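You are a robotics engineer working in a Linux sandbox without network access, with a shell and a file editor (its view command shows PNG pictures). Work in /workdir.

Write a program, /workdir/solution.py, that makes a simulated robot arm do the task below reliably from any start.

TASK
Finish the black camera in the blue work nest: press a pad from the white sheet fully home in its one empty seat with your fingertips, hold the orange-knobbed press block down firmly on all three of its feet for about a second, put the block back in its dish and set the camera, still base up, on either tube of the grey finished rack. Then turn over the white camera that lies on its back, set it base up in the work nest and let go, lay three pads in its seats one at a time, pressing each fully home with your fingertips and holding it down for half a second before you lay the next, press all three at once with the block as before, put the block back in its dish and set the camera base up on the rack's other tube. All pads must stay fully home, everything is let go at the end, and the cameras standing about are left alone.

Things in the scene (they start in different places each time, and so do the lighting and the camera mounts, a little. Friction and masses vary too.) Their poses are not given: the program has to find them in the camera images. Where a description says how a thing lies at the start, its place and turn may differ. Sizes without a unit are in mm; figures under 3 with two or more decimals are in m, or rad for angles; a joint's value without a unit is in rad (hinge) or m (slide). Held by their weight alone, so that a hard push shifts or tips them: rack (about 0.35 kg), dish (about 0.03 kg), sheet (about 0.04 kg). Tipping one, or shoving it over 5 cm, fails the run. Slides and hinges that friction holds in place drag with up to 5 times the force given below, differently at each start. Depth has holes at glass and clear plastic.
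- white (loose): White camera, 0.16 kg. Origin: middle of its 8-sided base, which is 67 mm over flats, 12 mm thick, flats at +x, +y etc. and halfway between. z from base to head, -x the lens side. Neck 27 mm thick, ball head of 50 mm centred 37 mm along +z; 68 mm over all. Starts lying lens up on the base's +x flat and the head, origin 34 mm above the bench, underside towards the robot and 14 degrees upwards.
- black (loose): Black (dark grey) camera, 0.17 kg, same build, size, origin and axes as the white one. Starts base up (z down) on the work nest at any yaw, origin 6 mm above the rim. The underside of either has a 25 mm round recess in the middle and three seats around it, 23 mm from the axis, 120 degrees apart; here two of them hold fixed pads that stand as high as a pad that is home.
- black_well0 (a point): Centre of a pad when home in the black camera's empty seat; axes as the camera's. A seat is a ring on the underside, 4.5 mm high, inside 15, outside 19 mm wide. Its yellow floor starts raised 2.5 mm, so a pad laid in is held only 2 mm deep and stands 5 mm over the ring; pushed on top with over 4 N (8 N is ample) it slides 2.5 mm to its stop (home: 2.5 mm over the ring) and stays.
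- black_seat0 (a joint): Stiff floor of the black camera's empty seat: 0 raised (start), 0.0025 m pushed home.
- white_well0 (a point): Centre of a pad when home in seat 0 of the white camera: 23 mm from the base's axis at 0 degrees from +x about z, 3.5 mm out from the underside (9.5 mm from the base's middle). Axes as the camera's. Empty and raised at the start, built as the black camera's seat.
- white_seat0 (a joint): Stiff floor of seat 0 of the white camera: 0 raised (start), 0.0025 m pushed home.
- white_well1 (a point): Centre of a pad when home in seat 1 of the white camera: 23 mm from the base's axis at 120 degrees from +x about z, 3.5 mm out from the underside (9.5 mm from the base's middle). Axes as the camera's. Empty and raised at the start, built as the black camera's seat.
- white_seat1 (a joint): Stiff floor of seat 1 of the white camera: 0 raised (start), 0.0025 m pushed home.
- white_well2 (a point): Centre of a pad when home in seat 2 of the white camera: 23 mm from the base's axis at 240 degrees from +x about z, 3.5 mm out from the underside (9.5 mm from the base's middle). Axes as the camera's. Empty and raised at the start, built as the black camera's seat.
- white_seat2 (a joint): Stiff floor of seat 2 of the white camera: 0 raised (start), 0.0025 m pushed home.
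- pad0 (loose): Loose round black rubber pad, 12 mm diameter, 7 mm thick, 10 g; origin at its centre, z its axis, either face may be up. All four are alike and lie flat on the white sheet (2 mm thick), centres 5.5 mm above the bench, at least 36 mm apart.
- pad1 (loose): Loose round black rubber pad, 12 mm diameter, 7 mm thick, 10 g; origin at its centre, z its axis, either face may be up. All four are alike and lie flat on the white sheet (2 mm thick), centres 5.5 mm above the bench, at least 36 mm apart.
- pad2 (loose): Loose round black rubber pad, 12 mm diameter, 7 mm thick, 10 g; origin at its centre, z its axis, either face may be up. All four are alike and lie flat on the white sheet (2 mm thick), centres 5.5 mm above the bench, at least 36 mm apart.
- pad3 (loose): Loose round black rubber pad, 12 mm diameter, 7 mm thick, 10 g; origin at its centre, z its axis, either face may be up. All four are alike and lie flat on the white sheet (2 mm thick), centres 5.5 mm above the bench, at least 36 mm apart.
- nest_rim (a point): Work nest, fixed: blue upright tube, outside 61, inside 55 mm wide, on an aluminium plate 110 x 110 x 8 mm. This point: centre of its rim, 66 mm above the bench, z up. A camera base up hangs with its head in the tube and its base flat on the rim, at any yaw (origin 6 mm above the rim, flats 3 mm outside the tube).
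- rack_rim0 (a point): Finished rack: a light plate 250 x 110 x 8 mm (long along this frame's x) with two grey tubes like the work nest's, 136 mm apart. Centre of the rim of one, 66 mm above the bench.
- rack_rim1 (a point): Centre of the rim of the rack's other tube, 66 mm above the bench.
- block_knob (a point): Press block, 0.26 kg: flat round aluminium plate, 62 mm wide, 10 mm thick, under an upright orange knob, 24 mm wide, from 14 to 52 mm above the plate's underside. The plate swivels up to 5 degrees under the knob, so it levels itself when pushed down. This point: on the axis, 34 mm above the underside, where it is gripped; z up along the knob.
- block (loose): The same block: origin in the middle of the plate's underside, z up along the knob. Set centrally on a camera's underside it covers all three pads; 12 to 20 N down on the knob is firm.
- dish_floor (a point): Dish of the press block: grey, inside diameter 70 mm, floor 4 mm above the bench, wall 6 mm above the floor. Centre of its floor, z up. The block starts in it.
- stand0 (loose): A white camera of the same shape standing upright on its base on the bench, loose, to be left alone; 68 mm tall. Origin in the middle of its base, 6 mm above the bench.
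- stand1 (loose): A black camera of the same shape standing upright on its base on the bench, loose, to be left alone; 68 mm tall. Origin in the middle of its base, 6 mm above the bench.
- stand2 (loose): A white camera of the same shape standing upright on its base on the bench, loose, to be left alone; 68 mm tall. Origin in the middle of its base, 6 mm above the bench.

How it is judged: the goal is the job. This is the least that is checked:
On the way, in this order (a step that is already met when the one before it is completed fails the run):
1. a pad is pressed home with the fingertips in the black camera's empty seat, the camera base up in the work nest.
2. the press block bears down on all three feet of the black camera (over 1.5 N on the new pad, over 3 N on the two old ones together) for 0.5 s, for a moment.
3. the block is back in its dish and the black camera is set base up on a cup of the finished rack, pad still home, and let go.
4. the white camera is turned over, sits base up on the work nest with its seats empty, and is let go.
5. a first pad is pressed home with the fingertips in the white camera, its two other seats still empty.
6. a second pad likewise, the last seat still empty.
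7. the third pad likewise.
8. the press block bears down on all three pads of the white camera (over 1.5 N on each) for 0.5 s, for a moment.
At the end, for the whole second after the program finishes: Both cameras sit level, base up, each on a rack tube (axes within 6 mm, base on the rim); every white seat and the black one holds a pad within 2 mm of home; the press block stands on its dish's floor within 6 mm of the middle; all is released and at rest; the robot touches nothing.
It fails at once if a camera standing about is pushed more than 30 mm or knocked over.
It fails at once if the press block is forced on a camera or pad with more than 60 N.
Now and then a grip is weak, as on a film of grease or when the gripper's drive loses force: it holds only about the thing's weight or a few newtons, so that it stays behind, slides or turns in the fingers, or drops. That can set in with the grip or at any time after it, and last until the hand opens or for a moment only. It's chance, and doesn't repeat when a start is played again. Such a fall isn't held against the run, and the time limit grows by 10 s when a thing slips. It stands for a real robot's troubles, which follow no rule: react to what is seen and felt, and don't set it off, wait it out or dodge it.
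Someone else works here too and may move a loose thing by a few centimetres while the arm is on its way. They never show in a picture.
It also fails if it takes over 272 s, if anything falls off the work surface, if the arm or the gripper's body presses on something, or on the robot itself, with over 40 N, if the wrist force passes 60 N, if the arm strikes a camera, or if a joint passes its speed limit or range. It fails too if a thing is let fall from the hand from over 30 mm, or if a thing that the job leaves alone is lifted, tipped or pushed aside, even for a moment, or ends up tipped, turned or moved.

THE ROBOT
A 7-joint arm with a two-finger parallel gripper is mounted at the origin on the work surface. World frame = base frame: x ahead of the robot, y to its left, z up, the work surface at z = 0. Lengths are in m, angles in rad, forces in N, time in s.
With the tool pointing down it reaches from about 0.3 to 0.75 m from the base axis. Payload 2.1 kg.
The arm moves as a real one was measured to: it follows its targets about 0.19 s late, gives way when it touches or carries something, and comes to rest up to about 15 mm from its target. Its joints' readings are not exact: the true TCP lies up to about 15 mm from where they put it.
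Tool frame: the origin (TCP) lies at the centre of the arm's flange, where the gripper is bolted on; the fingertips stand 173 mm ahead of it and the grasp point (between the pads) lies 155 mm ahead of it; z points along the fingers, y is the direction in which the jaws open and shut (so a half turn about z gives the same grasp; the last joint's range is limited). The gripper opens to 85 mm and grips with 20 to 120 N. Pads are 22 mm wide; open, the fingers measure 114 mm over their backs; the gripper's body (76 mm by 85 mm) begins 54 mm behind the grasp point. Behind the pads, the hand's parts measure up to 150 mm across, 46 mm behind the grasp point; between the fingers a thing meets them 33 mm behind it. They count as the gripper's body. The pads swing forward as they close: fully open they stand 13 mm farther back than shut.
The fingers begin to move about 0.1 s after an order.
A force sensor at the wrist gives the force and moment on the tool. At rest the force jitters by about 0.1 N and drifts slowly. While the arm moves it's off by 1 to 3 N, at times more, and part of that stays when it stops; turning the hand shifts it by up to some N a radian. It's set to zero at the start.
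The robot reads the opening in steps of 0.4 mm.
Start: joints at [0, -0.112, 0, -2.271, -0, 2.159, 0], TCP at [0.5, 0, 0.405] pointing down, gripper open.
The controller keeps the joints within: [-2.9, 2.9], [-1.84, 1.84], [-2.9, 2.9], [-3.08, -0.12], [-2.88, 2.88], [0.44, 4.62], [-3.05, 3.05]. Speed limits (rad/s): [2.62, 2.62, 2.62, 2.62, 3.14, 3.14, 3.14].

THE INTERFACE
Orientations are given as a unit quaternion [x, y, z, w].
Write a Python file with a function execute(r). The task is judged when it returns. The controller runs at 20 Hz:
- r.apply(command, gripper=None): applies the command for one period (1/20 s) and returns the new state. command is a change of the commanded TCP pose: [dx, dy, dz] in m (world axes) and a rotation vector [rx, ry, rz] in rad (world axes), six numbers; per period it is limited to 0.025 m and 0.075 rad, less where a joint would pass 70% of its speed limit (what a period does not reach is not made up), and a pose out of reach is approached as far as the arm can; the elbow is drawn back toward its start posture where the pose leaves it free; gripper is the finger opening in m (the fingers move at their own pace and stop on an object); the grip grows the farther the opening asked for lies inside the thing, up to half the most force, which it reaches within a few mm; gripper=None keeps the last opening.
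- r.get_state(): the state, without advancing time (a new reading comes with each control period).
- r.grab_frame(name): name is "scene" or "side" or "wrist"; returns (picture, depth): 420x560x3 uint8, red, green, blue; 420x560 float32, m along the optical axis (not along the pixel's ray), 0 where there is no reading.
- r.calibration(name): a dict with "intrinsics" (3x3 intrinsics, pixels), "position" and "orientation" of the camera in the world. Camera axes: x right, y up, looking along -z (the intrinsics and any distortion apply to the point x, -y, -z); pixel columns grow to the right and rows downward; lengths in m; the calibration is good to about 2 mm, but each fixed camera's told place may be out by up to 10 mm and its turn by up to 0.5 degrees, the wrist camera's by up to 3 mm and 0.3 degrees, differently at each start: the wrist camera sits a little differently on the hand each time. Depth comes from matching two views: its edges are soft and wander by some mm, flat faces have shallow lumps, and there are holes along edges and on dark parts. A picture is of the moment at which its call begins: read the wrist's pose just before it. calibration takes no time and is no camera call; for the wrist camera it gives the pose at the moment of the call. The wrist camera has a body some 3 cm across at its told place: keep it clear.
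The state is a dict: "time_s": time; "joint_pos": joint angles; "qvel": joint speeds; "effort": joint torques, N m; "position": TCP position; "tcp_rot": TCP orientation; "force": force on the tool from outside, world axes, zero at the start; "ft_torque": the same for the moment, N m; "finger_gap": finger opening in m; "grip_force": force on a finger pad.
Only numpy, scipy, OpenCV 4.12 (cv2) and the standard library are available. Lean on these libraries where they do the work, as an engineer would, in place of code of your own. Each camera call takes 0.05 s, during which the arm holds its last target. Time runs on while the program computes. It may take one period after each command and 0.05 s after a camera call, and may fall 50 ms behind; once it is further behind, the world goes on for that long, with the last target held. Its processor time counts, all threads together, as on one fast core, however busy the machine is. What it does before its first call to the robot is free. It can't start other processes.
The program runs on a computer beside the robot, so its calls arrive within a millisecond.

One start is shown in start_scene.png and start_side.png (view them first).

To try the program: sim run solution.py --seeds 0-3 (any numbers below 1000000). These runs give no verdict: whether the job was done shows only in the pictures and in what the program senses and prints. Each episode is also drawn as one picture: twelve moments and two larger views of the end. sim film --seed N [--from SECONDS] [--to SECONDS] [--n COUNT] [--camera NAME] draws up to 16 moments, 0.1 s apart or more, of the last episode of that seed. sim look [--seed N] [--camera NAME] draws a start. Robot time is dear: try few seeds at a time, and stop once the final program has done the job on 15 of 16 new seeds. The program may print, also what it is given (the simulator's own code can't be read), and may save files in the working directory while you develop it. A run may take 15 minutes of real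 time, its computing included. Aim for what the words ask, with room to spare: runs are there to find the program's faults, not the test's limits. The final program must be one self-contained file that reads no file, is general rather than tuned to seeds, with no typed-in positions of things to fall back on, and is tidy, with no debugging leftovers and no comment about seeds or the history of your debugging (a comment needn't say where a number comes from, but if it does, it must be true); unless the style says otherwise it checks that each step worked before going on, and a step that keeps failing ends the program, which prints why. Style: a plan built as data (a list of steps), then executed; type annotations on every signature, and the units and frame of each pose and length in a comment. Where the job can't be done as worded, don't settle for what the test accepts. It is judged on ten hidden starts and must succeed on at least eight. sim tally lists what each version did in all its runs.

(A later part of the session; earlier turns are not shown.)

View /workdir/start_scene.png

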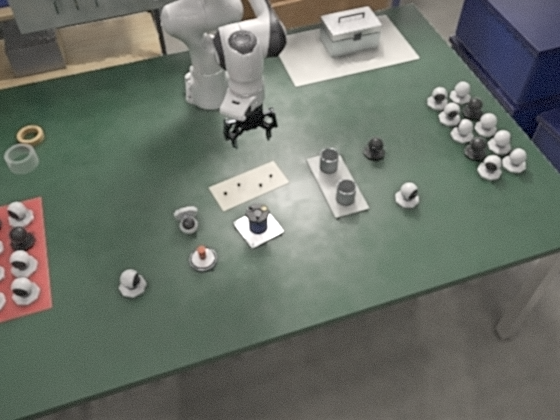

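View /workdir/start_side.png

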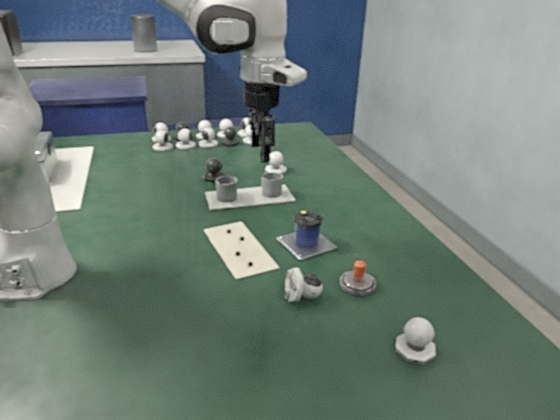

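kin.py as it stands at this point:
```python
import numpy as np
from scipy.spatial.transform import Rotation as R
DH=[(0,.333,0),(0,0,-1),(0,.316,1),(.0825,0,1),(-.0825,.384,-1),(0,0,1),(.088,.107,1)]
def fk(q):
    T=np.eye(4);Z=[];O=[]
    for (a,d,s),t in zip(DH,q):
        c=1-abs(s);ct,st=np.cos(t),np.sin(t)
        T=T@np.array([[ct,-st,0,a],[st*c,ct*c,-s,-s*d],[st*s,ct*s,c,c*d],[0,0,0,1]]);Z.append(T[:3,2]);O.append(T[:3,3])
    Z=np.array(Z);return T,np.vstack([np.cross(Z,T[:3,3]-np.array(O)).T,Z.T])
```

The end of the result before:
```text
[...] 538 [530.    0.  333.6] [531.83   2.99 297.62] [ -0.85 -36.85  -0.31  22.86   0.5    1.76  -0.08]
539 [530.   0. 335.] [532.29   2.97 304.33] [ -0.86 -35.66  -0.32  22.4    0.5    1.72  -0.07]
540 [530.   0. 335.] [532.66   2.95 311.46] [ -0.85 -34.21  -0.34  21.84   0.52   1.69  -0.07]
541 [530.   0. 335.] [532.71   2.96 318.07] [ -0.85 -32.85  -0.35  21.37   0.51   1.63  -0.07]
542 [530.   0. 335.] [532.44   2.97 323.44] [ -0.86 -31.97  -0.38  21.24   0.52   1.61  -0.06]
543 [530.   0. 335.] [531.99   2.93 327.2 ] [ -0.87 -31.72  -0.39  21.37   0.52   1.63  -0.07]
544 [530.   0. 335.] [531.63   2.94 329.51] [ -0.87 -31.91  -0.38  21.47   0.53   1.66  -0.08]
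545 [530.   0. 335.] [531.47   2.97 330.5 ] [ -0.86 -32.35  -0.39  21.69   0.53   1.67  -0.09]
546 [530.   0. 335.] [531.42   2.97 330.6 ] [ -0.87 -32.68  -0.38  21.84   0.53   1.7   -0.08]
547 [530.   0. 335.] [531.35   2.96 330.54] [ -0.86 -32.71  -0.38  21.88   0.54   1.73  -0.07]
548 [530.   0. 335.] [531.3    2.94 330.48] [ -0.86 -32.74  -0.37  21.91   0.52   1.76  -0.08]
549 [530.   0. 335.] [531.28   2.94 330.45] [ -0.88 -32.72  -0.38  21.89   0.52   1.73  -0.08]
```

```bash
cd /workdir; cat > p2.py <<'E'
import numpy as np, pickle, time, os
from scipy.spatial.transform import Rotation as R
exec(open('kin.py').read())
np.set_printoptions(precision=2,suppress=True,linewidth=220)
KQ=np.diag([40,30,50,25,35,25,10.]);KX=np.diag([400.]*3+[15.]*3)
FR=np.array([.72,1.0,.7,.68,.75,.7,.29])
def tw(A,B): return np.r_[A[:3,3]-B[:3,3],R.from_matrix(A[:3,:3]@B[:3,:3].T).as_rotvec()]
def pose(p,yaw=0,tilt=0):
    T=np.eye(4);T[:3,:3]=R.from_euler('ZY',[yaw,-tilt]).as_matrix()@np.diag([1,-1,-1.]);T[:3,3]=np.array(p)-T[:3,2]*.173;return T
class Arm:
    def __init__(s,r):
        s.r=r;s.s=r.get_state();s.cmd=fk(np.array([0,-.112,0,-2.271,0,2.159,0]))[0];s.ref=fk(s.s['joint_pos'])[0];s.I=np.zeros(7);s.log=[]
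        s.g=.9;s.eps=.0007;s.ki=.1;s.still=0
    def tick(s,g=None):
        q=s.s['joint_pos'];T,J=fk(q);Ji=np.linalg.pinv(J);dq=Ji@tw(s.ref,T)
        for k in range(2): dq+=Ji@tw(s.ref,fk(q+dq)[0])
        K=KQ+J.T@KX@J;s.still+=1
        if s.still>5: s.I+=s.ki*np.clip(K@dq,-.5,.5)
        tau=s.g*FR*np.clip(dq/s.eps,-1,1)+s.I+J[2]*2.2
        d=tw(fk(q+dq+np.linalg.solve(K,tau))[0],s.cmd)
        d/=max(1,np.linalg.norm(d[:3])/.024,np.linalg.norm(d[3:])/.072)
        s.cmd[:3,3]+=d[:3];s.cmd[:3,:3]=R.from_rotvec(d[3:]).as_matrix()@s.cmd[:3,:3]
        s.s=s.r.apply(d,g);T=fk(s.s['joint_pos'])[0];s.e=(s.ref-T)[:3]@[0,0,.173,1];s.log.append((s.e,dq,s.I.copy(),s.s))
    def move(s,G,wait=16):
        A=s.ref.copy();d=tw(G,A);D=np.linalg.norm(d[:3])
        n=int(np.ceil(20*max(1.5*D/.4,1.5*np.linalg.norm(d[3:])/1.1,np.sqrt(6*D/1.2))))
        for i in range(1,n+1):
            t=i/n;u=3*t*t-2*t**3;s.ref[:3,3]=A[:3,3]+u*d[:3];s.ref[:3,:3]=R.from_rotvec(u*d[3:]).as_matrix()@A[:3,:3];s.still=0;s.tick()
        E=[]
        for i in range(wait): s.tick();E.append(np.linalg.norm(s.e)*1e3)
        print(n,np.array(E[3::2]),s.I)
def execute(r):
    a=Arm(r);D='d/p2_%d'%(r.calibration('scene')['position'][2]*1e5);os.makedirs(D,exist_ok=True);n=0
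    def snap():
        nonlocal n
        s=r.get_state();c=r.calibration('wrist');im,d=r.grab_frame('wrist');pickle.dump(('',im,d,c,s),open(D+'/%03d.pkl'%n,'wb'));n+=1
    snap()
    for p,y in (([.47,.25,.38],.3),([.55,0,.38],0),([.52,-.25,.38],-.3)):
        a.move(pose(p,y));snap()
    if '137046' in D:
        for p,y,t in (([.47,-.28,.12],-.5,.66),([.63,-.144,.12],-.2,0),([.45,-.13,.06],0,0),([.43,.26,.15],.4,0),([.52,.064,.15],1.57,-.66),([.52,.064,.15],0,0),([.52,.064,.15],-1.57,-.66),([.52,.064,.12],-.8,0),([.54,.064,.11],0,0)):
            a.move(pose(p,y,t));snap()
        for a.g,a.eps,a.ki in ((.9,.0007,.1),(.8,.001,.2),(.9,.002,.2)):
            print(a.g,a.eps,a.ki);rng=np.random.default_rng(0)
            for i in range(6): a.move(pose(np.array([.54,.064,.12])+rng.normal(size=3)*[.002,.002,.006]),20)
    a.tick(0.)
    for i in range(16):a.tick()
    snap()
    pickle.dump(a.log,open(D+'/log.p','wb'))
E
sim run p2.py --seeds 0-2
```

```text
seed 0: ran (8.35 s)
  peaks (forces smoothed over 0.04 s; joint_speed as a share of its limit): {'wrist_N': 1.52, 'joint_speed': 0.2}
  printed:
    25 [3.16 2.37 1.81 3.8  3.2  1.39 2.02] [ 0.07 -0.21  0.07  0.32 -0.02 -0.21 -0.05]
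    23 [4.71 3.82 1.57 1.19 1.6  0.66 0.92] [ 0.06 -0.49  0.05  0.43  0.13 -0.24  0.01]
    23 [4.42 3.5  0.52 3.99 3.73 0.98 1.64] [-0.05 -0.36 -0.06  0.4   0.24 -0.26 -0.  ]
seed 1: ran (51.55 s)
  peaks (forces smoothed over 0.04 s; joint_speed as a share of its limit): {'wrist_N': 4.32, 'joint_speed': 0.71}
  printed:
    25 [3.14 2.31 1.82 3.85 3.23 1.41 2.03] [ 0.07 -0.21  0.07  0.32 -0.02 -0.21 -0.05]
    23 [4.72 3.88 1.54 1.2  1.54 0.66 0.94] [ 0.06 -0.49  0.05  0.43  0.13 -0.24  0.01]
    23 [4.4  3.52 0.55 4.02 3.67 1.   1.58] [-0.06 -0.36 -0.06  0.4   0.24 -0.26 -0.  ]
    26 [25.31 32.05 45.24 66.31 75.21 61.07 42.85] [-0.56  0.24 -0.22  0.3  -0.26 -0.2   0.56]
    24 [33.95 33.65 32.35 30.56 30.04 30.04 29.36] [ 0.04  0.84  0.38 -0.1  -0.86 -0.8  -0.04]
    20 [21.65 22.55 22.44 21.38 20.55 20.42 21.07] [ 0.64  1.44  0.98  0.44 -1.46 -1.4   0.56]
    31 [26.9  25.49 24.39 23.83 23.62 23.61 23.64] [ 1.14  2.04  1.58  1.04 -2.06 -2.    0.13]
    37 [30.12 29.94 29.86 29.66 29.12 28.29 27.35] [ 1.74  2.64  2.18  1.64 -2.66 -1.4  -0.47]
    46 [18.36 18.77 18.75 18.38 17.84 17.08 16.37] [ 2.34  3.24  2.78  1.04 -2.06 -2.   -0.28]
    46 [32.89 32.97 32.36 31.34 30.38 29.52 28.78] [ 2.94  3.84  3.38  1.36 -1.46 -2.6  -0.56]
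    28 [15.23 15.29 15.43 15.34 15.13 14.93 14.79] [ 3.53  4.44  3.98  0.76 -0.86 -3.2  -0.85]
    22 [19.16 18.71 18.68 18.52 18.2  17.69 17.12] [ 4.13  5.04  4.39  1.36 -1.46 -3.47 -0.53]
    0.9 0.0007 0.1
    6 [7.48 8.08 8.19 8.32 8.55 8.84 9.12 9.39 9.65] [ 4.58  5.84  4.44  1.74 -2.19 -4.17 -0.23]
    2 [11.21 11.22 11.18 11.3  11.25 11.21 11.3  11.12 10.85] [ 4.69  6.64  4.52  1.37 -2.25 -4.32 -0.26]
    4 [12.83 11.66 11.09 10.9  10.62 10.14  9.69  9.07  8.34] [ 4.47  7.44  4.28  2.08 -2.17 -4.08 -0.21]
    4 [1.63 1.59 1.66 1.66 1.61 1.65 1.6  1.61 1.52] [ 4.56  8.16  4.39  1.61 -2.24 -4.27 -0.32]
    5 [4.28 4.01 4.   4.01 3.74 3.62 3.32 2.84 2.49] [ 4.46  8.96  4.28  1.76 -2.2  -4.11 -0.26]
    4 [2.12 1.08 1.   1.11 1.18 1.23 1.27 1.29 1.16] [ 4.26  9.34  4.1   2.1  -2.14 -4.21 -0.28]
    0.8 0.001 0.2
    4 [0.97 1.19 1.3  1.3  1.25 1.22 0.92 0.49 0.33] [ 4.43  9.68  4.31  1.44 -2.06 -4.43 -0.3 ]
    2 [1.38 1.57 1.67 1.77 1.76 1.45 0.86 0.44 0.16] [ 4.03  9.39  3.96  2.09 -1.97 -3.91 -0.33]
    4 [2.   1.63 1.67 1.14 1.19 1.86 1.97 1.43 0.7 ] [ 4.53  9.65  4.42  2.18 -1.88 -4.44 -0.19]
    4 [4.29 3.85 3.3  2.36 1.43 0.54 0.78 1.43 1.63] [ 4.06  9.18  4.02  1.32 -1.9  -4.16 -0.34]
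    5 [3.1  2.98 2.71 2.57 2.51 2.13 1.47 0.81 0.51] [ 4.56  9.48  4.48  2.56 -1.83 -3.89 -0.2 ]
    4 [2.71 3.56 3.15 2.23 1.43 0.94 0.89 0.91 0.9 ] [ 4.01  9.29  3.97  1.66 -1.77 -4.38 -0.24]
    0.9 0.002 0.2
    4 [1.54 1.42 1.38 1.28 1.27 1.35 1.27 0.98 0.87] [ 4.17  9.48  4.15  2.11 -1.74 -4.01 -0.26]
    2 [0.86 0.62 0.59 0.6  0.6  0.55 0.41 0.28 0.18] [ 3.73  9.48  3.76  2.   -1.71 -4.03 -0.34]
    4 [2.66 2.86 2.85 2.   1.83 1.87 1.5  1.   0.68] [ 4.67  9.25  4.68  2.13 -1.68 -4.36 -0.22]
    4 [3.74 3.59 3.21 2.13 0.93 1.21 1.65 1.32 0.71] [ 3.91  9.46  3.95  1.6  -1.71 -3.98 -0.32]
    5 [1.02 2.04 2.15 1.71 1.23 1.2  1.39 1.19 0.95] [ 4.66  8.96  4.66  2.2  -1.76 -4.3  -0.26]
    4 [0.88 1.95 1.79 1.41 0.93 0.71 0.72 0.69 0.63] [ 4.32  9.7   4.32  1.64 -1.75 -4.08 -0.26]
seed 2: ran (8.35 s)
  peaks (forces smoothed over 0.04 s; joint_speed as a share of its limit): {'wrist_N': 1.51, 'joint_speed': 0.2}
  printed:
    25 [3.18 2.37 1.81 3.83 3.25 1.4  2.01] [ 0.07 -0.21  0.07  0.32 -0.02 -0.21 -0.05]
    23 [4.69 3.85 1.54 1.2  1.61 0.69 0.91] [ 0.06 -0.49  0.05  0.43  0.13 -0.24  0.01]
    23 [4.39 3.52 0.5  3.98 3.66 1.   1.61] [-0.05 -0.36 -0.06  0.4   0.24 -0.26 -0.  ]
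seed 0 drawn, picture: /workdir/pics/film_7_0.png
seed 1 drawn, picture: /workdir/pics/film_7_1.png
seed 2 drawn, picture: /workdir/pics/film_7_2.png
3 run
```

```bash
cd /workdir; ls d; cat > v4.py <<'E'
import pickle,numpy as np,cv2,glob
from kin import *
np.set_printoptions(precision=2,suppress=True,linewidth=220)
log=pickle.load(open('d/p2_137046/log.p','rb'))
for i in list(range(115,200,4))+list(range(200,480,12)):
    e,dq,I,s=log[i];print(i,s['joint_pos'],s['qvel'],np.linalg.svd(fk(s['joint_pos'])[1])[1][-1].round(3))
fr=[pickle.load(open(f,'rb')) for f in sorted(glob.glob('d/p2_137046/*.pkl'))][1:13]
cv2.imwrite('d/m.png',np.vstack([np.hstack([f[1] for f in fr[i:i+3]]) for i in (0,3,6,9)])[...,::-1])
E
python3 v4.py
```

View /workdir/d/m.png

```text
m.png
p1
p1.pkl
p2_137046
p2_139447
p2_141267
start_213827868.pkl
start_213828081.pkl
115 [-0.23  0.05 -0.22 -1.7   0.01  1.74 -0.15] [-0.1  -0.    0.05 -0.    0.   -0.    0.  ] 0.161
119 [-0.25  0.05 -0.21 -1.7   0.01  1.74 -0.15] [-0.06  0.    0.07 -0.    0.    0.   -0.  ] 0.162
123 [-0.26  0.04 -0.19 -1.71  0.01  1.76 -0.15] [-0.03 -0.08  0.06 -0.28 -0.    0.4   0.06] 0.164
127 [-0.27  0.01 -0.19 -1.84  0.01  1.93 -0.14] [-0.11 -0.26  0.02 -1.   -0.02  1.22  0.07] 0.178
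131 [-0.29 -0.05 -0.18 -2.09  0.    2.23 -0.12] [-0.12 -0.28  0.02 -1.37 -0.03  1.77  0.11] 0.201
135 [-0.32 -0.09 -0.18 -2.36 -0.    2.62 -0.1 ] [-0.11 -0.02  0.   -1.29  0.    2.02  0.08] 0.206
139 [-0.33 -0.06 -0.18 -2.58  0.04  3.01 -0.11] [ 0.05  0.35 -0.02 -0.88  0.73  1.89 -0.43] 0.092
143 [-0.19  0.03 -0.29 -2.69  0.34  3.27 -0.33] [ 1.06  0.31 -0.69 -0.12  1.64  0.52 -1.33] 0.007
147 [-0.07  0.06 -0.33 -2.7   0.47  3.4  -0.42] [ 0.38 -0.03  0.01 -0.18  0.75  0.54 -0.41] 0.033
151 [-0.04  0.05 -0.32 -2.7   0.53  3.44 -0.46] [-0.32  0.03 -0.    0.21 -1.01  0.04  0.66] 0.038
155 [-0.21  0.08 -0.28 -2.63  0.16  3.44 -0.19] [-1.32  0.24  0.56  0.29 -2.19  0.    1.66] 0.055
159 [-0.48  0.11 -0.14 -2.64 -0.27  3.44  0.15] [-1.03  0.05  0.65 -0.15 -1.6   0.    1.37] 0.065
163 [-0.56  0.11 -0.08 -2.66 -0.37  3.44  0.24] [ 0.   -0.    0.06 -0.    0.02  0.    0.  ] 0.061
167 [-0.63  0.11  0.02 -2.63 -0.42  3.38  0.3 ] [-1.06  0.    1.26  0.32 -0.74 -0.76  0.69] 0.043
171 [-0.88  0.11  0.33 -2.55 -0.47  3.2   0.35] [-0.89  0.06  1.26  0.53  0.16 -1.14 -0.02] 0.032
175 [-1.03  0.14  0.59 -2.44 -0.23  2.99  0.17] [-0.65  0.12  1.28  0.48  1.62 -0.91 -1.36] 0.07
179 [-0.98  0.18  0.59 -2.34 -0.33  2.85  0.23] [ 0.8   0.31 -0.89  0.51 -1.83 -0.46  1.38] 0.103
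183 [-0.85  0.28  0.49 -2.19 -0.49  2.66  0.36] [ 0.18  0.55  0.28  0.84  0.9  -0.95 -0.68] 0.161
187 [-0.83  0.36  0.58 -2.03 -0.25  2.45  0.16] [ 0.3   0.26  0.13  0.82  0.46 -0.99 -0.35] 0.169
191 [-0.77  0.38  0.55 -1.94 -0.24  2.37  0.16] [ 0.26  0.07 -0.27  0.13 -0.   -0.06 -0.  ] 0.17
195 [-0.73  0.39  0.51 -1.93 -0.24  2.37  0.16] [ 0.14  0.03 -0.19  0.01 -0.    0.   -0.04] 0.174
199 [-0.7   0.4   0.47 -1.93 -0.24  2.37  0.14] [ 0.16  0.   -0.16  0.02  0.06  0.   -0.08] 0.176
200 [-0.69  0.4   0.46 -1.93 -0.23  2.37  0.14] [ 0.16  0.   -0.16  0.02  0.08  0.   -0.09] 0.176
212 [-0.67  0.29  0.4  -2.14 -0.1   2.47 -0.08] [-0.11 -0.53 -0.05 -1.02  0.4   0.55 -0.67] 0.189
224 [-0.68  0.06  0.35 -2.56  0.06  2.67 -0.35] [ 0.08 -0.02 -0.12 -0.04 -0.    0.   -0.02] 0.167
236 [-0.61  0.06  0.29 -2.56  0.06  2.67 -0.35] [ 0.09 -0.   -0.12  0.01  0.    0.    0.  ] 0.181
248 [-0.47 -0.    0.29 -2.59  0.08  2.64 -0.29] [ 0.5  -0.46  0.23 -0.24  0.16 -0.17  0.29] 0.183
260 [-0.13 -0.15  0.47 -2.58  0.14  2.51 -0.02] [ 0.48 -0.    0.24  0.27 -0.   -0.22  0.43] 0.167
272 [ 0.04 -0.12  0.5  -2.46  0.09  2.43  0.12] [ 0.12  0.07 -0.15  0.04 -0.05 -0.    0.  ] 0.171
284 [ 0.14 -0.1   0.4  -2.44  0.06  2.41  0.12] [ 0.13  0.02 -0.13  0.02 -0.04 -0.03  0.  ] 0.189
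296 [ 0.19 -0.06  0.31 -2.39 -0.04  2.29 -0.02] [ 0.02  0.15 -0.19  0.2  -0.37 -0.41 -0.57] 0.208
308 [ 0.21  0.06  0.22 -2.24 -0.34  2.04 -0.43] [ 0.05  0.24 -0.14  0.23 -0.57 -0.33 -0.69] 0.212
320 [ 0.24  0.17  0.14 -2.15 -0.59  1.94 -0.76] [ 0.08  0.08 -0.11  0.07 -0.2  -0.04 -0.27] 0.211
332 [ 0.29  0.18  0.09 -2.14 -0.61  1.94 -0.79] [ 0.07  0.01 -0.07  0.01 -0.01  0.02  0.  ] 0.212
344 [ 0.33  0.18  0.05 -2.14 -0.61  1.96 -0.79] [ 0.01 -0.   -0.08  0.    0.03  0.04  0.17] 0.212
356 [ 0.32  0.17 -0.02 -2.14 -0.42  2.02 -0.56] [-0.06 -0.08 -0.11 -0.05  0.38  0.18  0.54] 0.211
368 [ 0.26  0.09 -0.08 -2.22 -0.19  2.19 -0.21] [-0.1  -0.09 -0.06 -0.09  0.35  0.31  0.56] 0.216
380 [ 0.21  0.04 -0.09 -2.29 -0.04  2.37  0.06] [-0.03 -0.04  0.   -0.05  0.14  0.09  0.29] 0.22
392 [ 0.21  0.03 -0.09 -2.3  -0.02  2.37  0.12] [-0.    0.    0.01 -0.01  0.01 -0.    0.02] 0.22
404 [ 0.19  0.03 -0.08 -2.31 -0.    2.37  0.13] [-0.03 -0.    0.   -0.01  0.09 -0.    0.11] 0.221
416 [ 0.14  0.03 -0.08 -2.31  0.15  2.29  0.3 ] [-0.12 -0.   -0.   -0.    0.37 -0.2   0.46] 0.221
428 [ 0.06  0.06 -0.1  -2.29  0.4   2.18  0.62] [-0.14  0.08 -0.04  0.05  0.43 -0.14  0.54] 0.22
440 [-0.02  0.09 -0.11 -2.27  0.62  2.14  0.9 ] [-0.08  0.04 -0.    0.01  0.25 -0.02  0.33] 0.22
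452 [-0.06  0.11 -0.1  -2.27  0.67  2.14  0.95] [-0.05  0.    0.06  0.01  0.01 -0.01  0.  ] 0.221
464 [-0.09  0.11 -0.06 -2.26  0.68  2.13  0.95] [-0.02  0.    0.05  0.    0.    0.   -0.  ] 0.221
476 [-0.05  0.11  0.01 -2.28  0.4   2.27  0.93] [ 0.2  -0.02  0.12 -0.13 -0.78  0.41 -0.  ] 0.221
```

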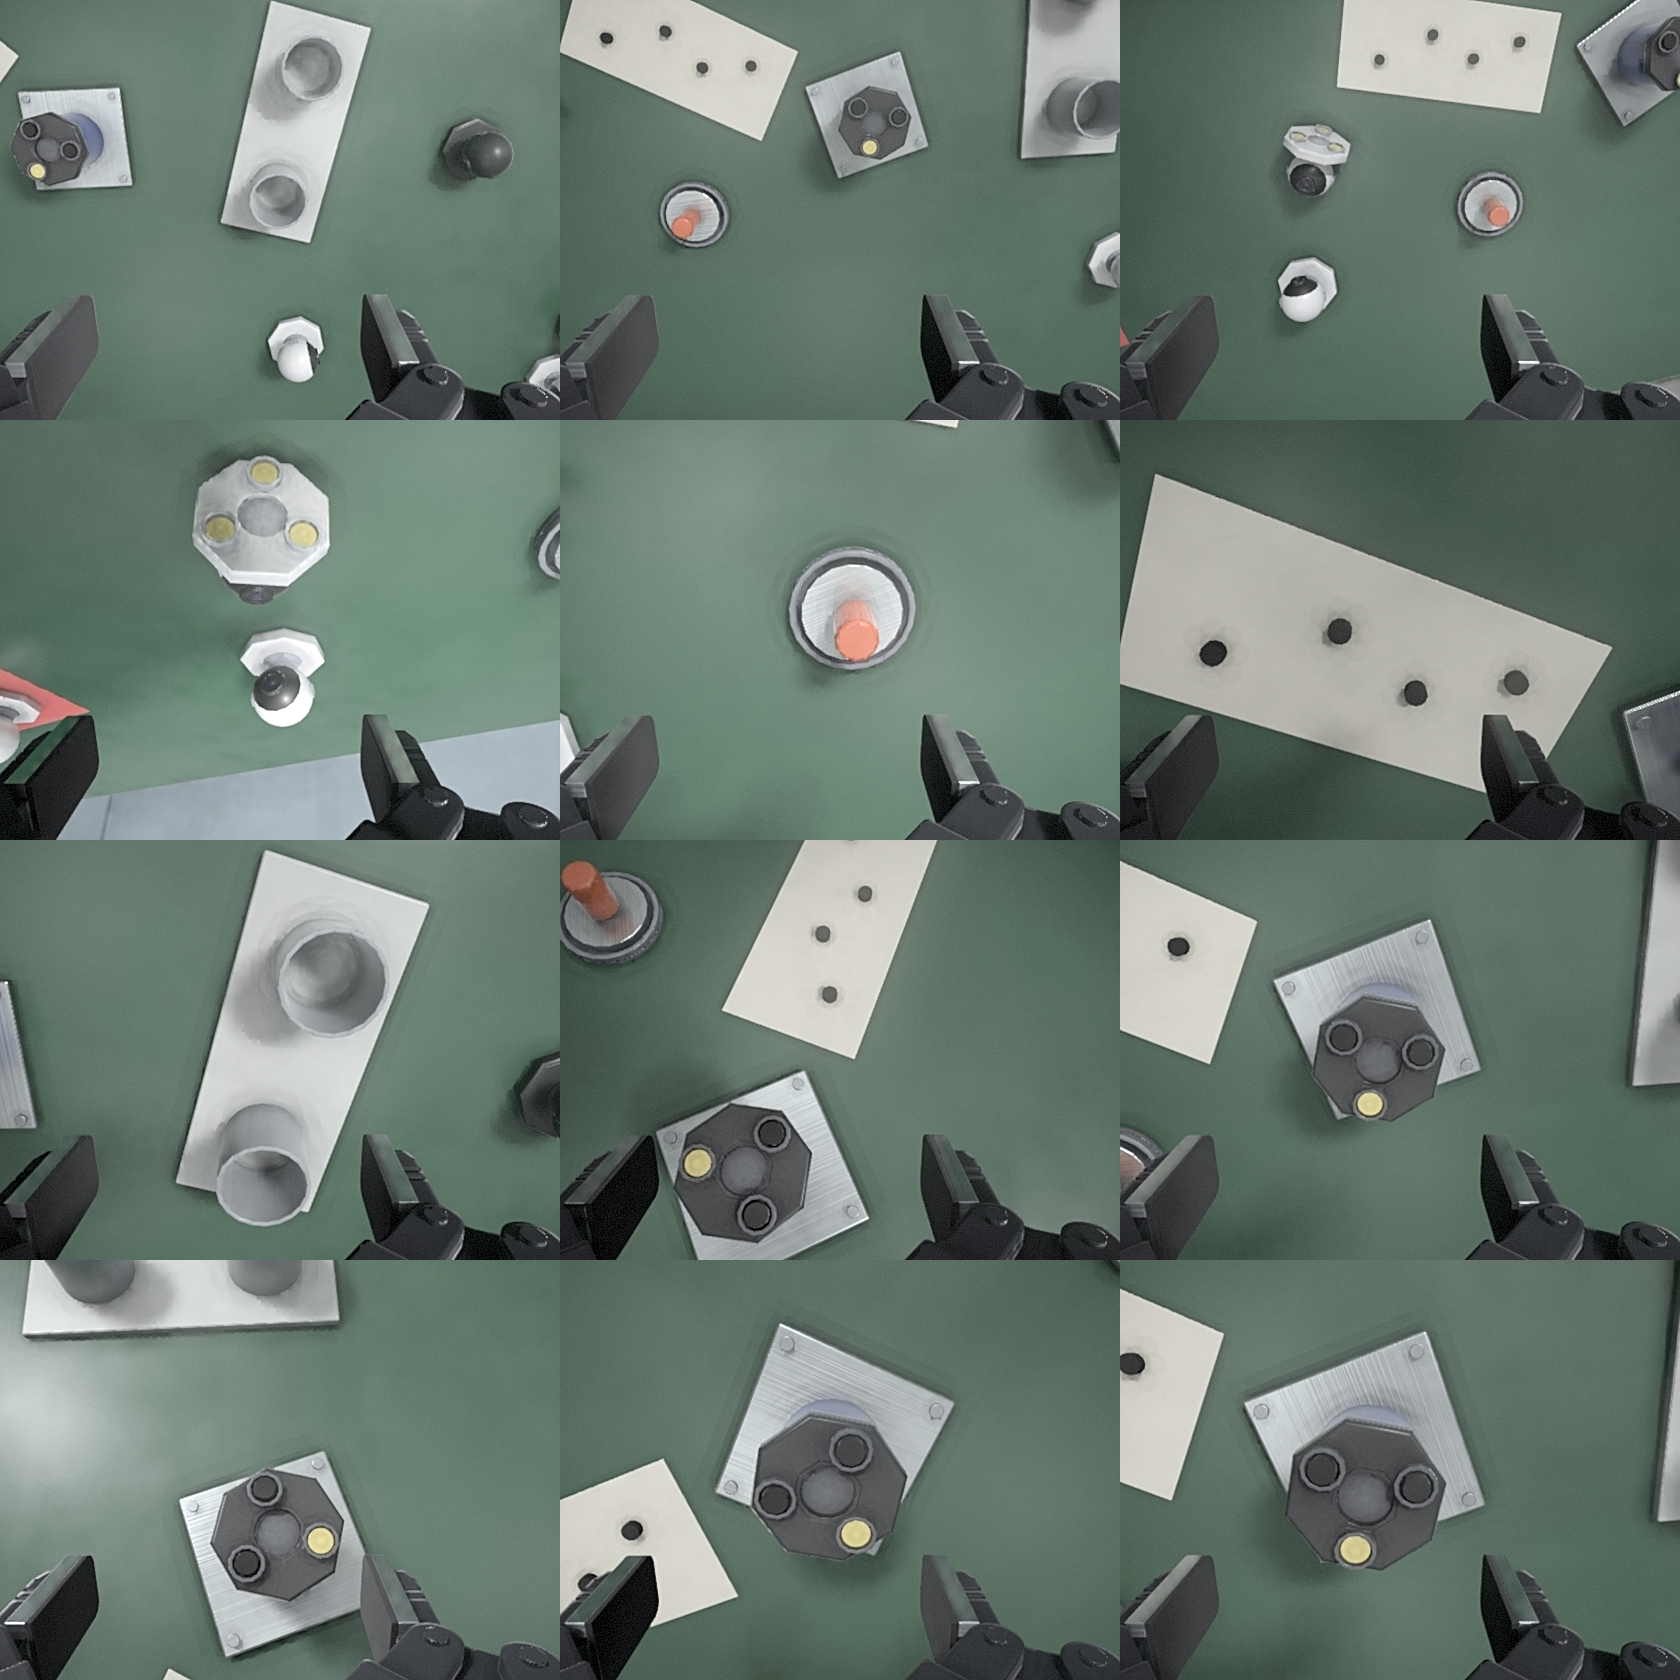

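```bash
cd /workdir; cat > v5.py <<'E'
import pickle,numpy as np,cv2,glob
from kin import *
from scipy.optimize import least_squares
np.set_printoptions(precision=2,suppress=True,linewidth=220)
fs=sorted(glob.glob('d/p2_137046/*.pkl'))+sorted(glob.glob('d/p1/*.pkl'))[-5:]
obs=[]
for f in fs:
    t,im,d,c,s=pickle.load(open(f,'rb'))
    K=c['intrinsics'];v,u=np.mgrid[:420,:560];C=np.eye(4);C[:3,:3]=R.from_quat(c['orientation']).as_matrix();C[:3,3]=c['position']
    M=np.linalg.inv(fk(s['joint_pos'])[0])@C
    Pc=np.stack([(u-K[0,2])/K[0,0]*d,-(v-K[1,2])/K[1,1]*d,-d],-1);P=Pc@C[:3,:3].T+C[:3,3]
    I=im.astype(int);m=(np.minimum(I[...,0],I[...,1])-I[...,2]>35)&(abs(I[...,0]-I[...,1])<25)&(P[...,2]>.07)&(d>.1)
    g=(d>.1)&(I[...,1]>I[...,0]+12)&(abs(P[...,2])<.03)&(d<.7)
    X=Pc[g][::7]
    for k in range(3):
        c0=X.mean(0);n=np.linalg.svd(X-c0,full_matrices=False)[2][2];e=(X-c0)@n;X=X[abs(e)<2.5*e.std()]
    n*=np.sign(n[2]);p=None
    if m.sum()>100:
        z=np.median(d[m]);p=np.array([(u[m].mean()-K[0,2])/K[0,0]*z,-(v[m].mean()-K[1,2])/K[0,0]*z,-z])
    obs.append((s['joint_pos'],n,c0,p,s['effort']));print(M[:3,3]*1e3,e.std()*1e3)
def res(x,show=0):
    o=[]
    for q,n,c0,p,ef in obs:
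        D=np.eye(4);D[:3,3]=x[7:10];D[:3,:3]=R.from_rotvec(x[10:13]).as_matrix();C=fk(q+x[:7])[0]@M@D;sc=1+x[16]
        a=np.r_[(C[:3,:3]@n)[:2],(C@np.r_[c0*sc,1])[2]];o+=list(a/[.001,.001,.0005])
        b=[]
        if p is not None: b=(C@np.r_[p*sc,1])[:3]-x[13:16];o+=list(b/.0005)
        if show: print(a*1e3,np.array(b)*1e3)
    return np.r_[o,x[:7]/.015,x[7:10]/.002,x[10:13]/.003,x[16]/.01]
x=np.zeros(17);x[13:16]=.547,.057,.08;res(x,1);o=least_squares(res,x);print(o.x*1e3);print(np.sqrt(np.diag(np.linalg.inv(o.jac.T@o.jac)))*1e3);res(o.x,1)
E
python3 v5.py
cat > armsim.py <<'E'
import numpy as np
from scipy.spatial.transform import Rotation as R
from kin import fk,DH
Q0=np.array([0,-.112,0,-2.271,0,2.159,0])
KQ=np.diag([40,30,50,25,35,25,10.]);KX=np.diag([400.]*3+[15.]*3);DQ=np.diag([4,6,5,5,3,2,1.]);DX=np.diag([37.]*3+[2.]*3)
def tw(A,B): return np.r_[A[:3,3]-B[:3,3],R.from_matrix(A[:3,:3]@B[:3,:3].T).as_rotvec()]
def mass(q,arm):
    T=np.eye(4);Z=[];O=[];M=np.eye(7)*arm
    for i,((a,d,s),t,m,cm) in enumerate(zip(DH,q,[2.9,2.9,2.2,2.6,2.3,1.8,1.8],[(0,0,-.04),(0,-.07,0),(.04,0,-.03),(-.045,.06,0),(0,.03,-.1),(.06,-.04,0),(0,0,.02)])):
        c=1-abs(s);ct,st=np.cos(t),np.sin(t)
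        T=T@np.array([[ct,-st,0,a],[st*c,ct*c,-s,-s*d],[st*s,ct*s,c,c*d],[0,0,0,1]]);Z.append(T[:3,2]);O.append(T[:3,3])
        z=np.array(Z);J=np.cross(z,T[:3]@np.r_[cm,1]-np.array(O));M[:i+1,:i+1]+=m*J@J.T+m*.004*z@z.T
    return M
class Sim:
    def __init__(s,delay=.05,tf=.03,arm=.15,fr=(.72,1.,.7,.68,.75,.7,.29),visc=0.,load=2.3,rate=.0125):
        s.__dict__.update(locals());s.fr=np.array(fr);s.q=Q0+[0,.003,0,-.001,0,0,0];s.v=np.zeros(7);s.qc=Q0.copy();s.qf=Q0.copy();s.buf=[Q0.copy()]*int(round(delay/.005));s.t=0;s.rng=np.random.default_rng(0);s.floor=-1;s.F=0
    def get_state(s):
        return dict(joint_pos=s.q+s.rng.normal(size=7)*3e-5,qvel=s.v+s.rng.normal(size=7)*.003,time_s=s.t,force=np.array([0,0,s.F])+s.rng.normal(size=3)*.2,finger_gap=.085,grip_force=0.)
    def apply(s,d,g=None):
        d=np.array(d);T,J=fk(s.qc);G=T.copy();G[:3,3]+=d[:3];G[:3,:3]=R.from_rotvec(d[3:]).as_matrix()@T[:3,:3]
        q=s.qc+(np.eye(7)-np.linalg.pinv(J)@J)@(Q0-s.qc)*s.rate
        for k in range(3): T,J=fk(q);q=q+np.linalg.pinv(J)@tw(G,T)
        s.qc=q;T,J=fk(s.q);K=KQ+J.T@KX@J;D=DQ+J.T@DX@J+np.eye(7)*s.visc;M=mass(s.q,s.arm);h=.005;A=M+h*D;qs=s.q
        for k in range(10):
            s.buf.append(q);s.qf=s.qf+(s.buf.pop(0)-s.qf)*min(1,h/s.tf)
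            s.F=max(0,2e4*(s.floor-(T[2,3]-.173+J[2]@(s.q-qs))))
            b=M@s.v+h*(K@(s.qf-s.q)+J[2]*(s.F-s.load));v=s.v.copy()
            for it in range(8):
                for j in range(7):
                    x=b[j]-A[j]@v+A[j,j]*v[j];f=h*s.fr[j];v[j]=(x-min(f,max(-f,x)))/A[j,j]
            s.v=v;s.q=s.q+h*v
        s.t+=.05;return s.get_state()
if __name__=='__main__':
    import pickle,itertools
    from multiprocessing import Pool
    np.set_printoptions(precision=2,suppress=True,linewidth=220)
    log,_=pickle.load(open('d/p1.pkl','rb'))
    def ev(kw):
        s=Sim(**kw);c0=np.array([.5,0,.405]);E=[]
        for c,st in log:
            while s.t<st['time_s']-.051: s.apply(np.zeros(6))
            s.apply(np.r_[c-c0,0,0,0]);c0=c;E.append(np.r_[s.q-st['joint_pos'],fk(s.q)[0][:3,3]-st['position']])
        return kw,np.sqrt(np.mean(np.square(E),0))*1e3
    L=[dict(delay=a,tf=b,visc=c) for a in(.03,.06) for b in (.02,.05) for c in (0,1.)]+[dict(rate=r) for r in (.008,.01,.015)]+[dict(arm=a) for a in (.1,.3,.5)]
    for o in Pool(4).map(ev,L): print(*o)
E
OMP_NUM_THREADS=1 python3 armsim.py
```

```text
[-75.54 -12.93  30.32] 0.747524531580966
[-75.55 -12.95  30.33] 0.9521302318480154
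[-75.55 -12.93  30.33] 0.9403470058728403
[-75.55 -12.92  30.32] 0.9363655663275371
[-75.58 -12.92  30.34] 0.648696849782548
[-75.54 -12.93  30.35] 0.6561702410916378
[-75.55 -12.95  30.34] 0.6277093373986924
[-75.54 -12.91  30.34] 0.6967524894431042
[-75.53 -12.94  30.31] 0.6939681509605672
[-75.55 -12.96  30.32] 0.6867191556826497
[-75.57 -12.94  30.35] 0.6887202313900376
[-75.54 -12.93  30.34] 0.6589659445107279
[-75.54 -12.91  30.32] 0.6509260522288788
[-75.58 -12.96  30.35] 0.6532067555771203
[-75.55 -12.93  30.31] 0.646525283479758
[-75.54 -12.95  30.34] 0.6687949974125924
[-75.56 -12.94  30.35] 0.6670610507458241
[-75.57 -12.94  30.34] 0.6854901376523646
[-75.53 -12.95  30.32] 0.6767698301046394
[-11.35  27.67   5.13] [ 0.83 -5.8   4.97]
[-24.65  23.83   6.79] [ 7.37 -8.52 13.21]
[-11.43  32.78   6.97] [  2.2  -13.79   4.87]
[ 4.11 34.58  6.9 ] []
[-7.92  7.9   7.99] []
[-7.93 27.6   5.59] []
[-5.52 18.84  3.85] []
[-20.4   14.32   5.55] []
[-29.17  17.63   6.37] [7.02 5.17 7.86]
[-14.18  22.8    5.44] [ 1.41 -1.35  6.13]
[ 4.85 26.04 -1.77] [-9.1  -2.57  0.39]
[-13.49  21.71   5.5 ] [-1.31 -0.45  5.94]
[-14.03  21.33   4.6 ] [0.94 0.21 5.68]
[-14.22  21.93   4.27] [-2.15  0.03  6.03]
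[-11.54  22.58   3.9 ] [ 0.01 -0.16  4.27]
[-4.9  27.    5.63] []
[-11.71  24.94   4.7 ] [ 0.38 -2.3   4.35]
[-11.05  23.47   4.11] []
[-11.39  24.56   4.78] [ 0.34 -2.06  4.4 ]
[  0.     0.54   2.75  -7.27  31.99  -2.74 -16.43   2.3    2.1   -0.56   1.21  -1.62   0.53 540.18  65.2   80.35   2.34]
[14.94  1.12  1.52  1.7   0.62  1.33  3.05  0.34  0.24  0.42  0.66  0.99  2.79  1.11  8.12  0.2   1.01]
[ 0.17 -0.07 -0.05] [ 0.22  0.05 -0.01]
[ 0.34 -0.21  0.05] [ 0.35 -0.02 -0.07]
[-0.03  0.05  0.09] [0.27 0.05 0.05]
[-0.03  0.04  0.13] []
[-0.7   0.81  0.4 ] []
[-0.44 -0.03  0.24] []
[ 0.23 -0.46 -0.16] []
[ 0.44 -0.28 -0.06] []
[ 0.18  0.73 -0.02] [ 0.15 -0.15 -0.07]
[ 0.03  0.18 -0.01] [ 0.41 -0.08 -0.1 ]
[ 0.22 -0.45 -0.16] [-0.06  0.19 -0.15]
[ 0.01  0.22 -0.01] [ 0.25 -0.16 -0.05]
[-0.07  0.02 -0.03] [ 0.32  0.   -0.05]
[-0.1   0.1   0.03] [-2.81 -0.02  0.44]
[ 0.22  0.11 -0.05] [ 0.29  0.05 -0.01]
[-0.06  0.16  0.06] []
[-0.12  0.05  0.05] [0.31 0.04 0.07]
[ 0.52 -0.02 -0.15] []
[ 0.21  0.17 -0.02] [ 0.29  0.05 -0.06]
{'delay': 0.03, 'tf': 0.02, 'visc': 0} [21.39  5.39 19.28  4.9   1.84  4.23  5.36  1.59  2.52  1.45]
{'delay': 0.03, 'tf': 0.02, 'visc': 1.0} [21.03  4.03 19.41  3.4   1.49  3.69  2.29  1.2   2.14  1.24]
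{'delay': 0.03, 'tf': 0.05, 'visc': 0} [20.78  3.08 19.64  2.59  1.79  3.11  3.65  0.93  1.43  0.74]
{'delay': 0.03, 'tf': 0.05, 'visc': 1.0} [20.46  2.25 19.77  1.33  1.47  3.73  2.24  0.7   1.06  0.62]
{'delay': 0.06, 'tf': 0.02, 'visc': 0} [20.94  3.15 19.52  2.7   1.84  3.25  4.    0.95  1.59  0.76]
{'delay': 0.06, 'tf': 0.02, 'visc': 1.0} [20.6   2.17 19.67  1.28  1.49  3.46  2.19  0.69  1.2   0.6 ]
{'delay': 0.06, 'tf': 0.05, 'visc': 0} [20.39  2.02 19.92  1.31  1.78  2.9   3.14  0.63  0.95  0.43]
{'delay': 0.06, 'tf': 0.05, 'visc': 1.0} [20.09  2.64 20.06  1.8   1.47  4.25  3.64  0.8   0.81  0.6 ]
{'rate': 0.008} [21.22  3.13 19.86  2.67  1.88  3.2   3.91  0.95  1.55  0.75]
{'rate': 0.01} [21.06  3.13 19.71  2.67  1.86  3.2   3.91  0.95  1.55  0.75]
{'rate': 0.015} [20.77  3.13 19.42  2.67  1.8   3.2   3.91  0.95  1.55  0.75]
{'arm': 0.1} [20.76  3.14 19.57  2.59  1.56  3.3   3.21  0.95  1.47  0.77]
{'arm': 0.3} [21.27  3.55 19.47  3.51  2.8   6.38  7.73  1.06  1.82  0.81]
{'arm': 0.5} [21.22  5.04 19.33  5.34  5.04 12.62 11.35  1.46  1.94  1.1 ]
```

```bash
cd /workdir; sed -i 's/@(Q0-s.qc)\*s.rate/[:,2]*(-s.qc[2])*s.rate/; s/delay=.05,tf=.03,arm=.15/delay=.06,tf=.04,arm=.1/; s/visc=0.,load=2.3,rate=.0125/visc=.4,load=2.3,rate=.033/' armsim.py
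cat > tune.py <<'E'
from armsim import *
from multiprocessing import Pool
np.set_printoptions(precision=2,suppress=True,linewidth=220)
FR=np.array([.72,1.0,.7,.68,.75,.7,.29])
def pose(p,yaw=0,tilt=0):
    T=np.eye(4);T[:3,:3]=R.from_euler('ZY',[yaw,-tilt]).as_matrix()@np.diag([1,-1,-1.]);T[:3,3]=np.array(p)-T[:3,2]*.173;return T
class Arm:
    def __init__(s,r,P):
        s.r=r;s.s=r.get_state();s.cmd=fk(Q0)[0];s.ref=fk(s.s['joint_pos'])[0];s.I=np.zeros(7);s.still=0;s.__dict__.update(P)
    def tick(s):
        q=s.s['joint_pos'];T,J=fk(q);Ji=np.linalg.pinv(J);dq=Ji@tw(s.ref,T)
        for k in range(1): dq+=Ji@tw(s.ref,fk(q+dq)[0])
        K=KQ+J.T@KX@J;s.still+=1
        e=dq-s.h*(Ji@J@s.s['qvel'])
        s.I*=1-s.leak
        if s.still>3: s.I+=s.ki*np.clip(K@e,-s.cl,s.cl)
        tau=s.g*FR*np.clip(e/s.eps,-1,1)+s.I+J[2]*2.2+s.kp*np.clip(K@e,-.5,.5)
        d=tw(fk(q+dq+np.linalg.solve(K,tau))[0],s.cmd)
        d/=max(1,np.linalg.norm(d[:3])/.024,np.linalg.norm(d[3:])/.072)
        s.cmd[:3,3]+=d[:3];s.cmd[:3,:3]=R.from_rotvec(d[3:]).as_matrix()@s.cmd[:3,:3]
        s.s=s.r.apply(d);T=fk(s.s['joint_pos'])[0];s.e=(s.ref-T)[:3]@[0,0,.173,1]
    def move(s,G,wait=20):
        A=s.ref.copy();d=tw(G,A);D=np.linalg.norm(d[:3])
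        n=int(np.ceil(20*max(1.5*D/.4,1.5*np.linalg.norm(d[3:])/1.1,np.sqrt(6*D/1.))))
        for i in range(1,n+1):
            t=i/n;u=3*t*t-2*t**3;s.ref[:3,3]=A[:3,3]+u*d[:3];s.ref[:3,:3]=R.from_rotvec(u*d[3:]).as_matrix()@A[:3,:3];s.still=0;s.tick()
        E=[]
        for i in range(wait): s.tick();E.append(np.linalg.norm(s.e)*1e3)
        return E
def ev(P):
    E=[]
    for kw,pts in ((dict(fr=FR*[1.1,1.1,.9,1.1,.9,1.05,1],load=2.6),[([.6,.1,.12],.3),([.42,-.1,.04],0)]),(dict(fr=FR*[.9,.9,1.1,.95,1.2,.92,1],load=2.),[([.45,.1,.04],-.3),([.58,-.15,.12],0)])):
        a=Arm(Sim(**kw),P);rng=np.random.default_rng(1)
        for p,y in pts:
            E.append(a.move(pose(p,y)));p=p+rng.normal(size=3)*.002-[0,0,.02];E.append(a.move(pose(p,y)));p=p+rng.normal(size=3)*.0005-[0,0,.005];E.append(a.move(pose(p,y)))
    E=np.array(E);return np.sqrt(np.mean(E[:,8:]**2)),P,E
if __name__=='__main__':
    best=ev(dict(g=.8,eps=.002,ki=.1,h=.15,leak=.01,cl=.3,kp=.2));print(best[0]);rng=np.random.default_rng(0);pool=Pool(4)
    for it in range(14):
        L=[{k:v*np.exp(rng.normal()*(.1 if k=='g' else .2 if k=='h' else .4)) for k,v in best[1].items()} for i in range(16)]
        best=min([best]+pool.map(ev,L),key=lambda o:o[0]);print(round(best[0],3),{k:round(float(v),4) for k,v in best[1].items()},flush=True)
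    print(best[2][:,3::2])
E
time OMP_NUM_THREADS=1 python3 tune.py
```

```text
1.009034210731818
0.82 {'g': 0.7039, 'eps': 0.0015, 'ki': 0.1282, 'h': 0.0956, 'leak': 0.0117, 'cl': 0.2377, 'kp': 0.2089}
0.633 {'g': 0.8299, 'eps': 0.0022, 'ki': 0.1964, 'h': 0.0966, 'leak': 0.0168, 'cl': 0.2758, 'kp': 0.267}
0.585 {'g': 0.8447, 'eps': 0.0016, 'ki': 0.1749, 'h': 0.0803, 'leak': 0.0221, 'cl': 0.3169, 'kp': 0.2137}
0.564 {'g': 0.8685, 'eps': 0.0014, 'ki': 0.0989, 'h': 0.0773, 'leak': 0.0219, 'cl': 0.6232, 'kp': 0.2741}
0.536 {'g': 0.8767, 'eps': 0.0011, 'ki': 0.0618, 'h': 0.067, 'leak': 0.0191, 'cl': 1.0718, 'kp': 0.2743}
0.536 {'g': 0.8767, 'eps': 0.0011, 'ki': 0.0618, 'h': 0.067, 'leak': 0.0191, 'cl': 1.0718, 'kp': 0.2743}
0.536 {'g': 0.8767, 'eps': 0.0011, 'ki': 0.0618, 'h': 0.067, 'leak': 0.0191, 'cl': 1.0718, 'kp': 0.2743}
0.525 {'g': 0.8768, 'eps': 0.001, 'ki': 0.0745, 'h': 0.0662, 'leak': 0.0189, 'cl': 0.721, 'kp': 0.2767}
0.525 {'g': 0.8768, 'eps': 0.001, 'ki': 0.0745, 'h': 0.0662, 'leak': 0.0189, 'cl': 0.721, 'kp': 0.2767}
0.525 {'g': 0.8768, 'eps': 0.001, 'ki': 0.0745, 'h': 0.0662, 'leak': 0.0189, 'cl': 0.721, 'kp': 0.2767}
0.515 {'g': 0.964, 'eps': 0.0013, 'ki': 0.0661, 'h': 0.0792, 'leak': 0.0125, 'cl': 0.5643, 'kp': 0.3346}
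0.515 {'g': 0.964, 'eps': 0.0013, 'ki': 0.0661, 'h': 0.0792, 'leak': 0.0125, 'cl': 0.5643, 'kp': 0.3346}
0.515 {'g': 0.964, 'eps': 0.0013, 'ki': 0.0661, 'h': 0.0792, 'leak': 0.0125, 'cl': 0.5643, 'kp': 0.3346}
0.515 {'g': 0.964, 'eps': 0.0013, 'ki': 0.0661, 'h': 0.0792, 'leak': 0.0125, 'cl': 0.5643, 'kp': 0.3346}
[[5.09 3.83 2.14 0.53 0.39 0.4  0.33 0.26 0.4 ]
 [0.78 2.2  1.07 0.34 0.37 0.34 0.18 0.23 0.19]
 [1.14 0.44 0.72 0.39 0.31 0.26 0.28 0.25 0.14]
 [2.25 0.45 1.02 0.4  0.35 0.81 1.12 0.79 0.94]
 [2.15 2.02 1.61 0.4  1.33 0.65 0.35 0.18 0.77]
 [2.   0.97 0.86 0.44 1.2  0.67 0.74 0.53 0.46]
 [3.72 2.27 0.16 0.77 0.64 0.51 0.47 0.5  0.43]
 [1.48 1.6  0.51 0.64 0.5  0.55 0.38 0.27 0.28]
 [0.85 0.55 0.51 0.45 0.46 0.27 0.2  0.14 0.2 ]
 [2.79 0.5  0.42 0.43 0.38 0.35 0.36 0.34 0.29]
 [1.06 2.08 0.8  0.4  0.21 0.5  0.18 0.41 0.18]
 [0.73 0.33 0.12 0.54 0.4  0.05 0.07 0.13 0.3 ]]

real	0m51.853s
user	3m20.797s
sys	0m0.114s
```

```bash
cd /workdir; python3 - <<'E'
s=open('tune.py').read()
s=s.replace("        e=dq-s.h","""        Jt=J[:3]+np.cross(J[3:].T,T[:3,2]*.173).T
        sl=np.clip(dq[4:],-s.db,s.db);dq[4:]-=sl;dq[:4]+=np.linalg.pinv(Jt[:,:4])@Jt[:,4:]@sl
        e=dq-s.h""")
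s=s.replace("g=.8,eps=.002,ki=.1,h=.15,leak=.01,cl=.3,kp=.2","g=.9,eps=.001,ki=.07,h=.075,leak=.015,cl=.6,kp=.3,db=.004").replace("range(14)","range(24)")
open('tune.py','w').write(s)
E
time OMP_NUM_THREADS=1 python3 tune.py | uniq
```

```text
0.5468909220379875
0.5 {'g': 0.8858, 'eps': 0.0012, 'ki': 0.0763, 'h': 0.0805, 'leak': 0.0115, 'cl': 0.5697, 'kp': 0.4105, 'db': 0.0073}
0.448 {'g': 1.0017, 'eps': 0.0008, 'ki': 0.1152, 'h': 0.0834, 'leak': 0.0084, 'cl': 0.5073, 'kp': 0.2841, 'db': 0.0095}
0.384 {'g': 1.117, 'eps': 0.0006, 'ki': 0.0911, 'h': 0.0973, 'leak': 0.0069, 'cl': 0.243, 'kp': 0.4322, 'db': 0.0096}
0.372 {'g': 1.3282, 'eps': 0.001, 'ki': 0.0606, 'h': 0.1062, 'leak': 0.0029, 'cl': 0.4778, 'kp': 0.1989, 'db': 0.0113}
[[5.8  4.43 1.48 0.27 0.39 0.11 0.48 0.43 0.28]
 [1.58 0.99 0.46 0.32 0.33 0.32 0.31 0.34 0.33]
 [0.39 0.47 0.14 0.16 0.21 0.16 0.1  0.49 0.06]
 [0.54 1.81 0.92 0.15 0.21 0.25 0.44 0.39 0.28]
 [0.89 1.28 0.29 0.37 0.36 0.37 0.35 0.31 0.26]
 [0.37 0.3  0.25 0.19 0.34 0.14 0.21 0.2  0.17]
 [3.55 1.96 1.1  1.11 0.68 0.4  0.16 0.16 0.13]
 [1.26 1.16 0.65 0.78 0.51 0.51 0.47 0.37 0.26]
 [0.35 0.2  0.64 0.54 0.15 0.19 0.15 0.21 0.17]
 [1.45 1.23 1.26 0.53 0.38 0.46 0.4  0.39 0.39]
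 [0.89 0.82 0.63 0.63 0.32 0.17 0.12 0.17 0.1 ]
 [0.08 0.36 0.16 0.17 0.14 0.08 0.12 0.15 0.14]]

real	1m32.110s
user	5m58.711s
sys	0m0.106s
```

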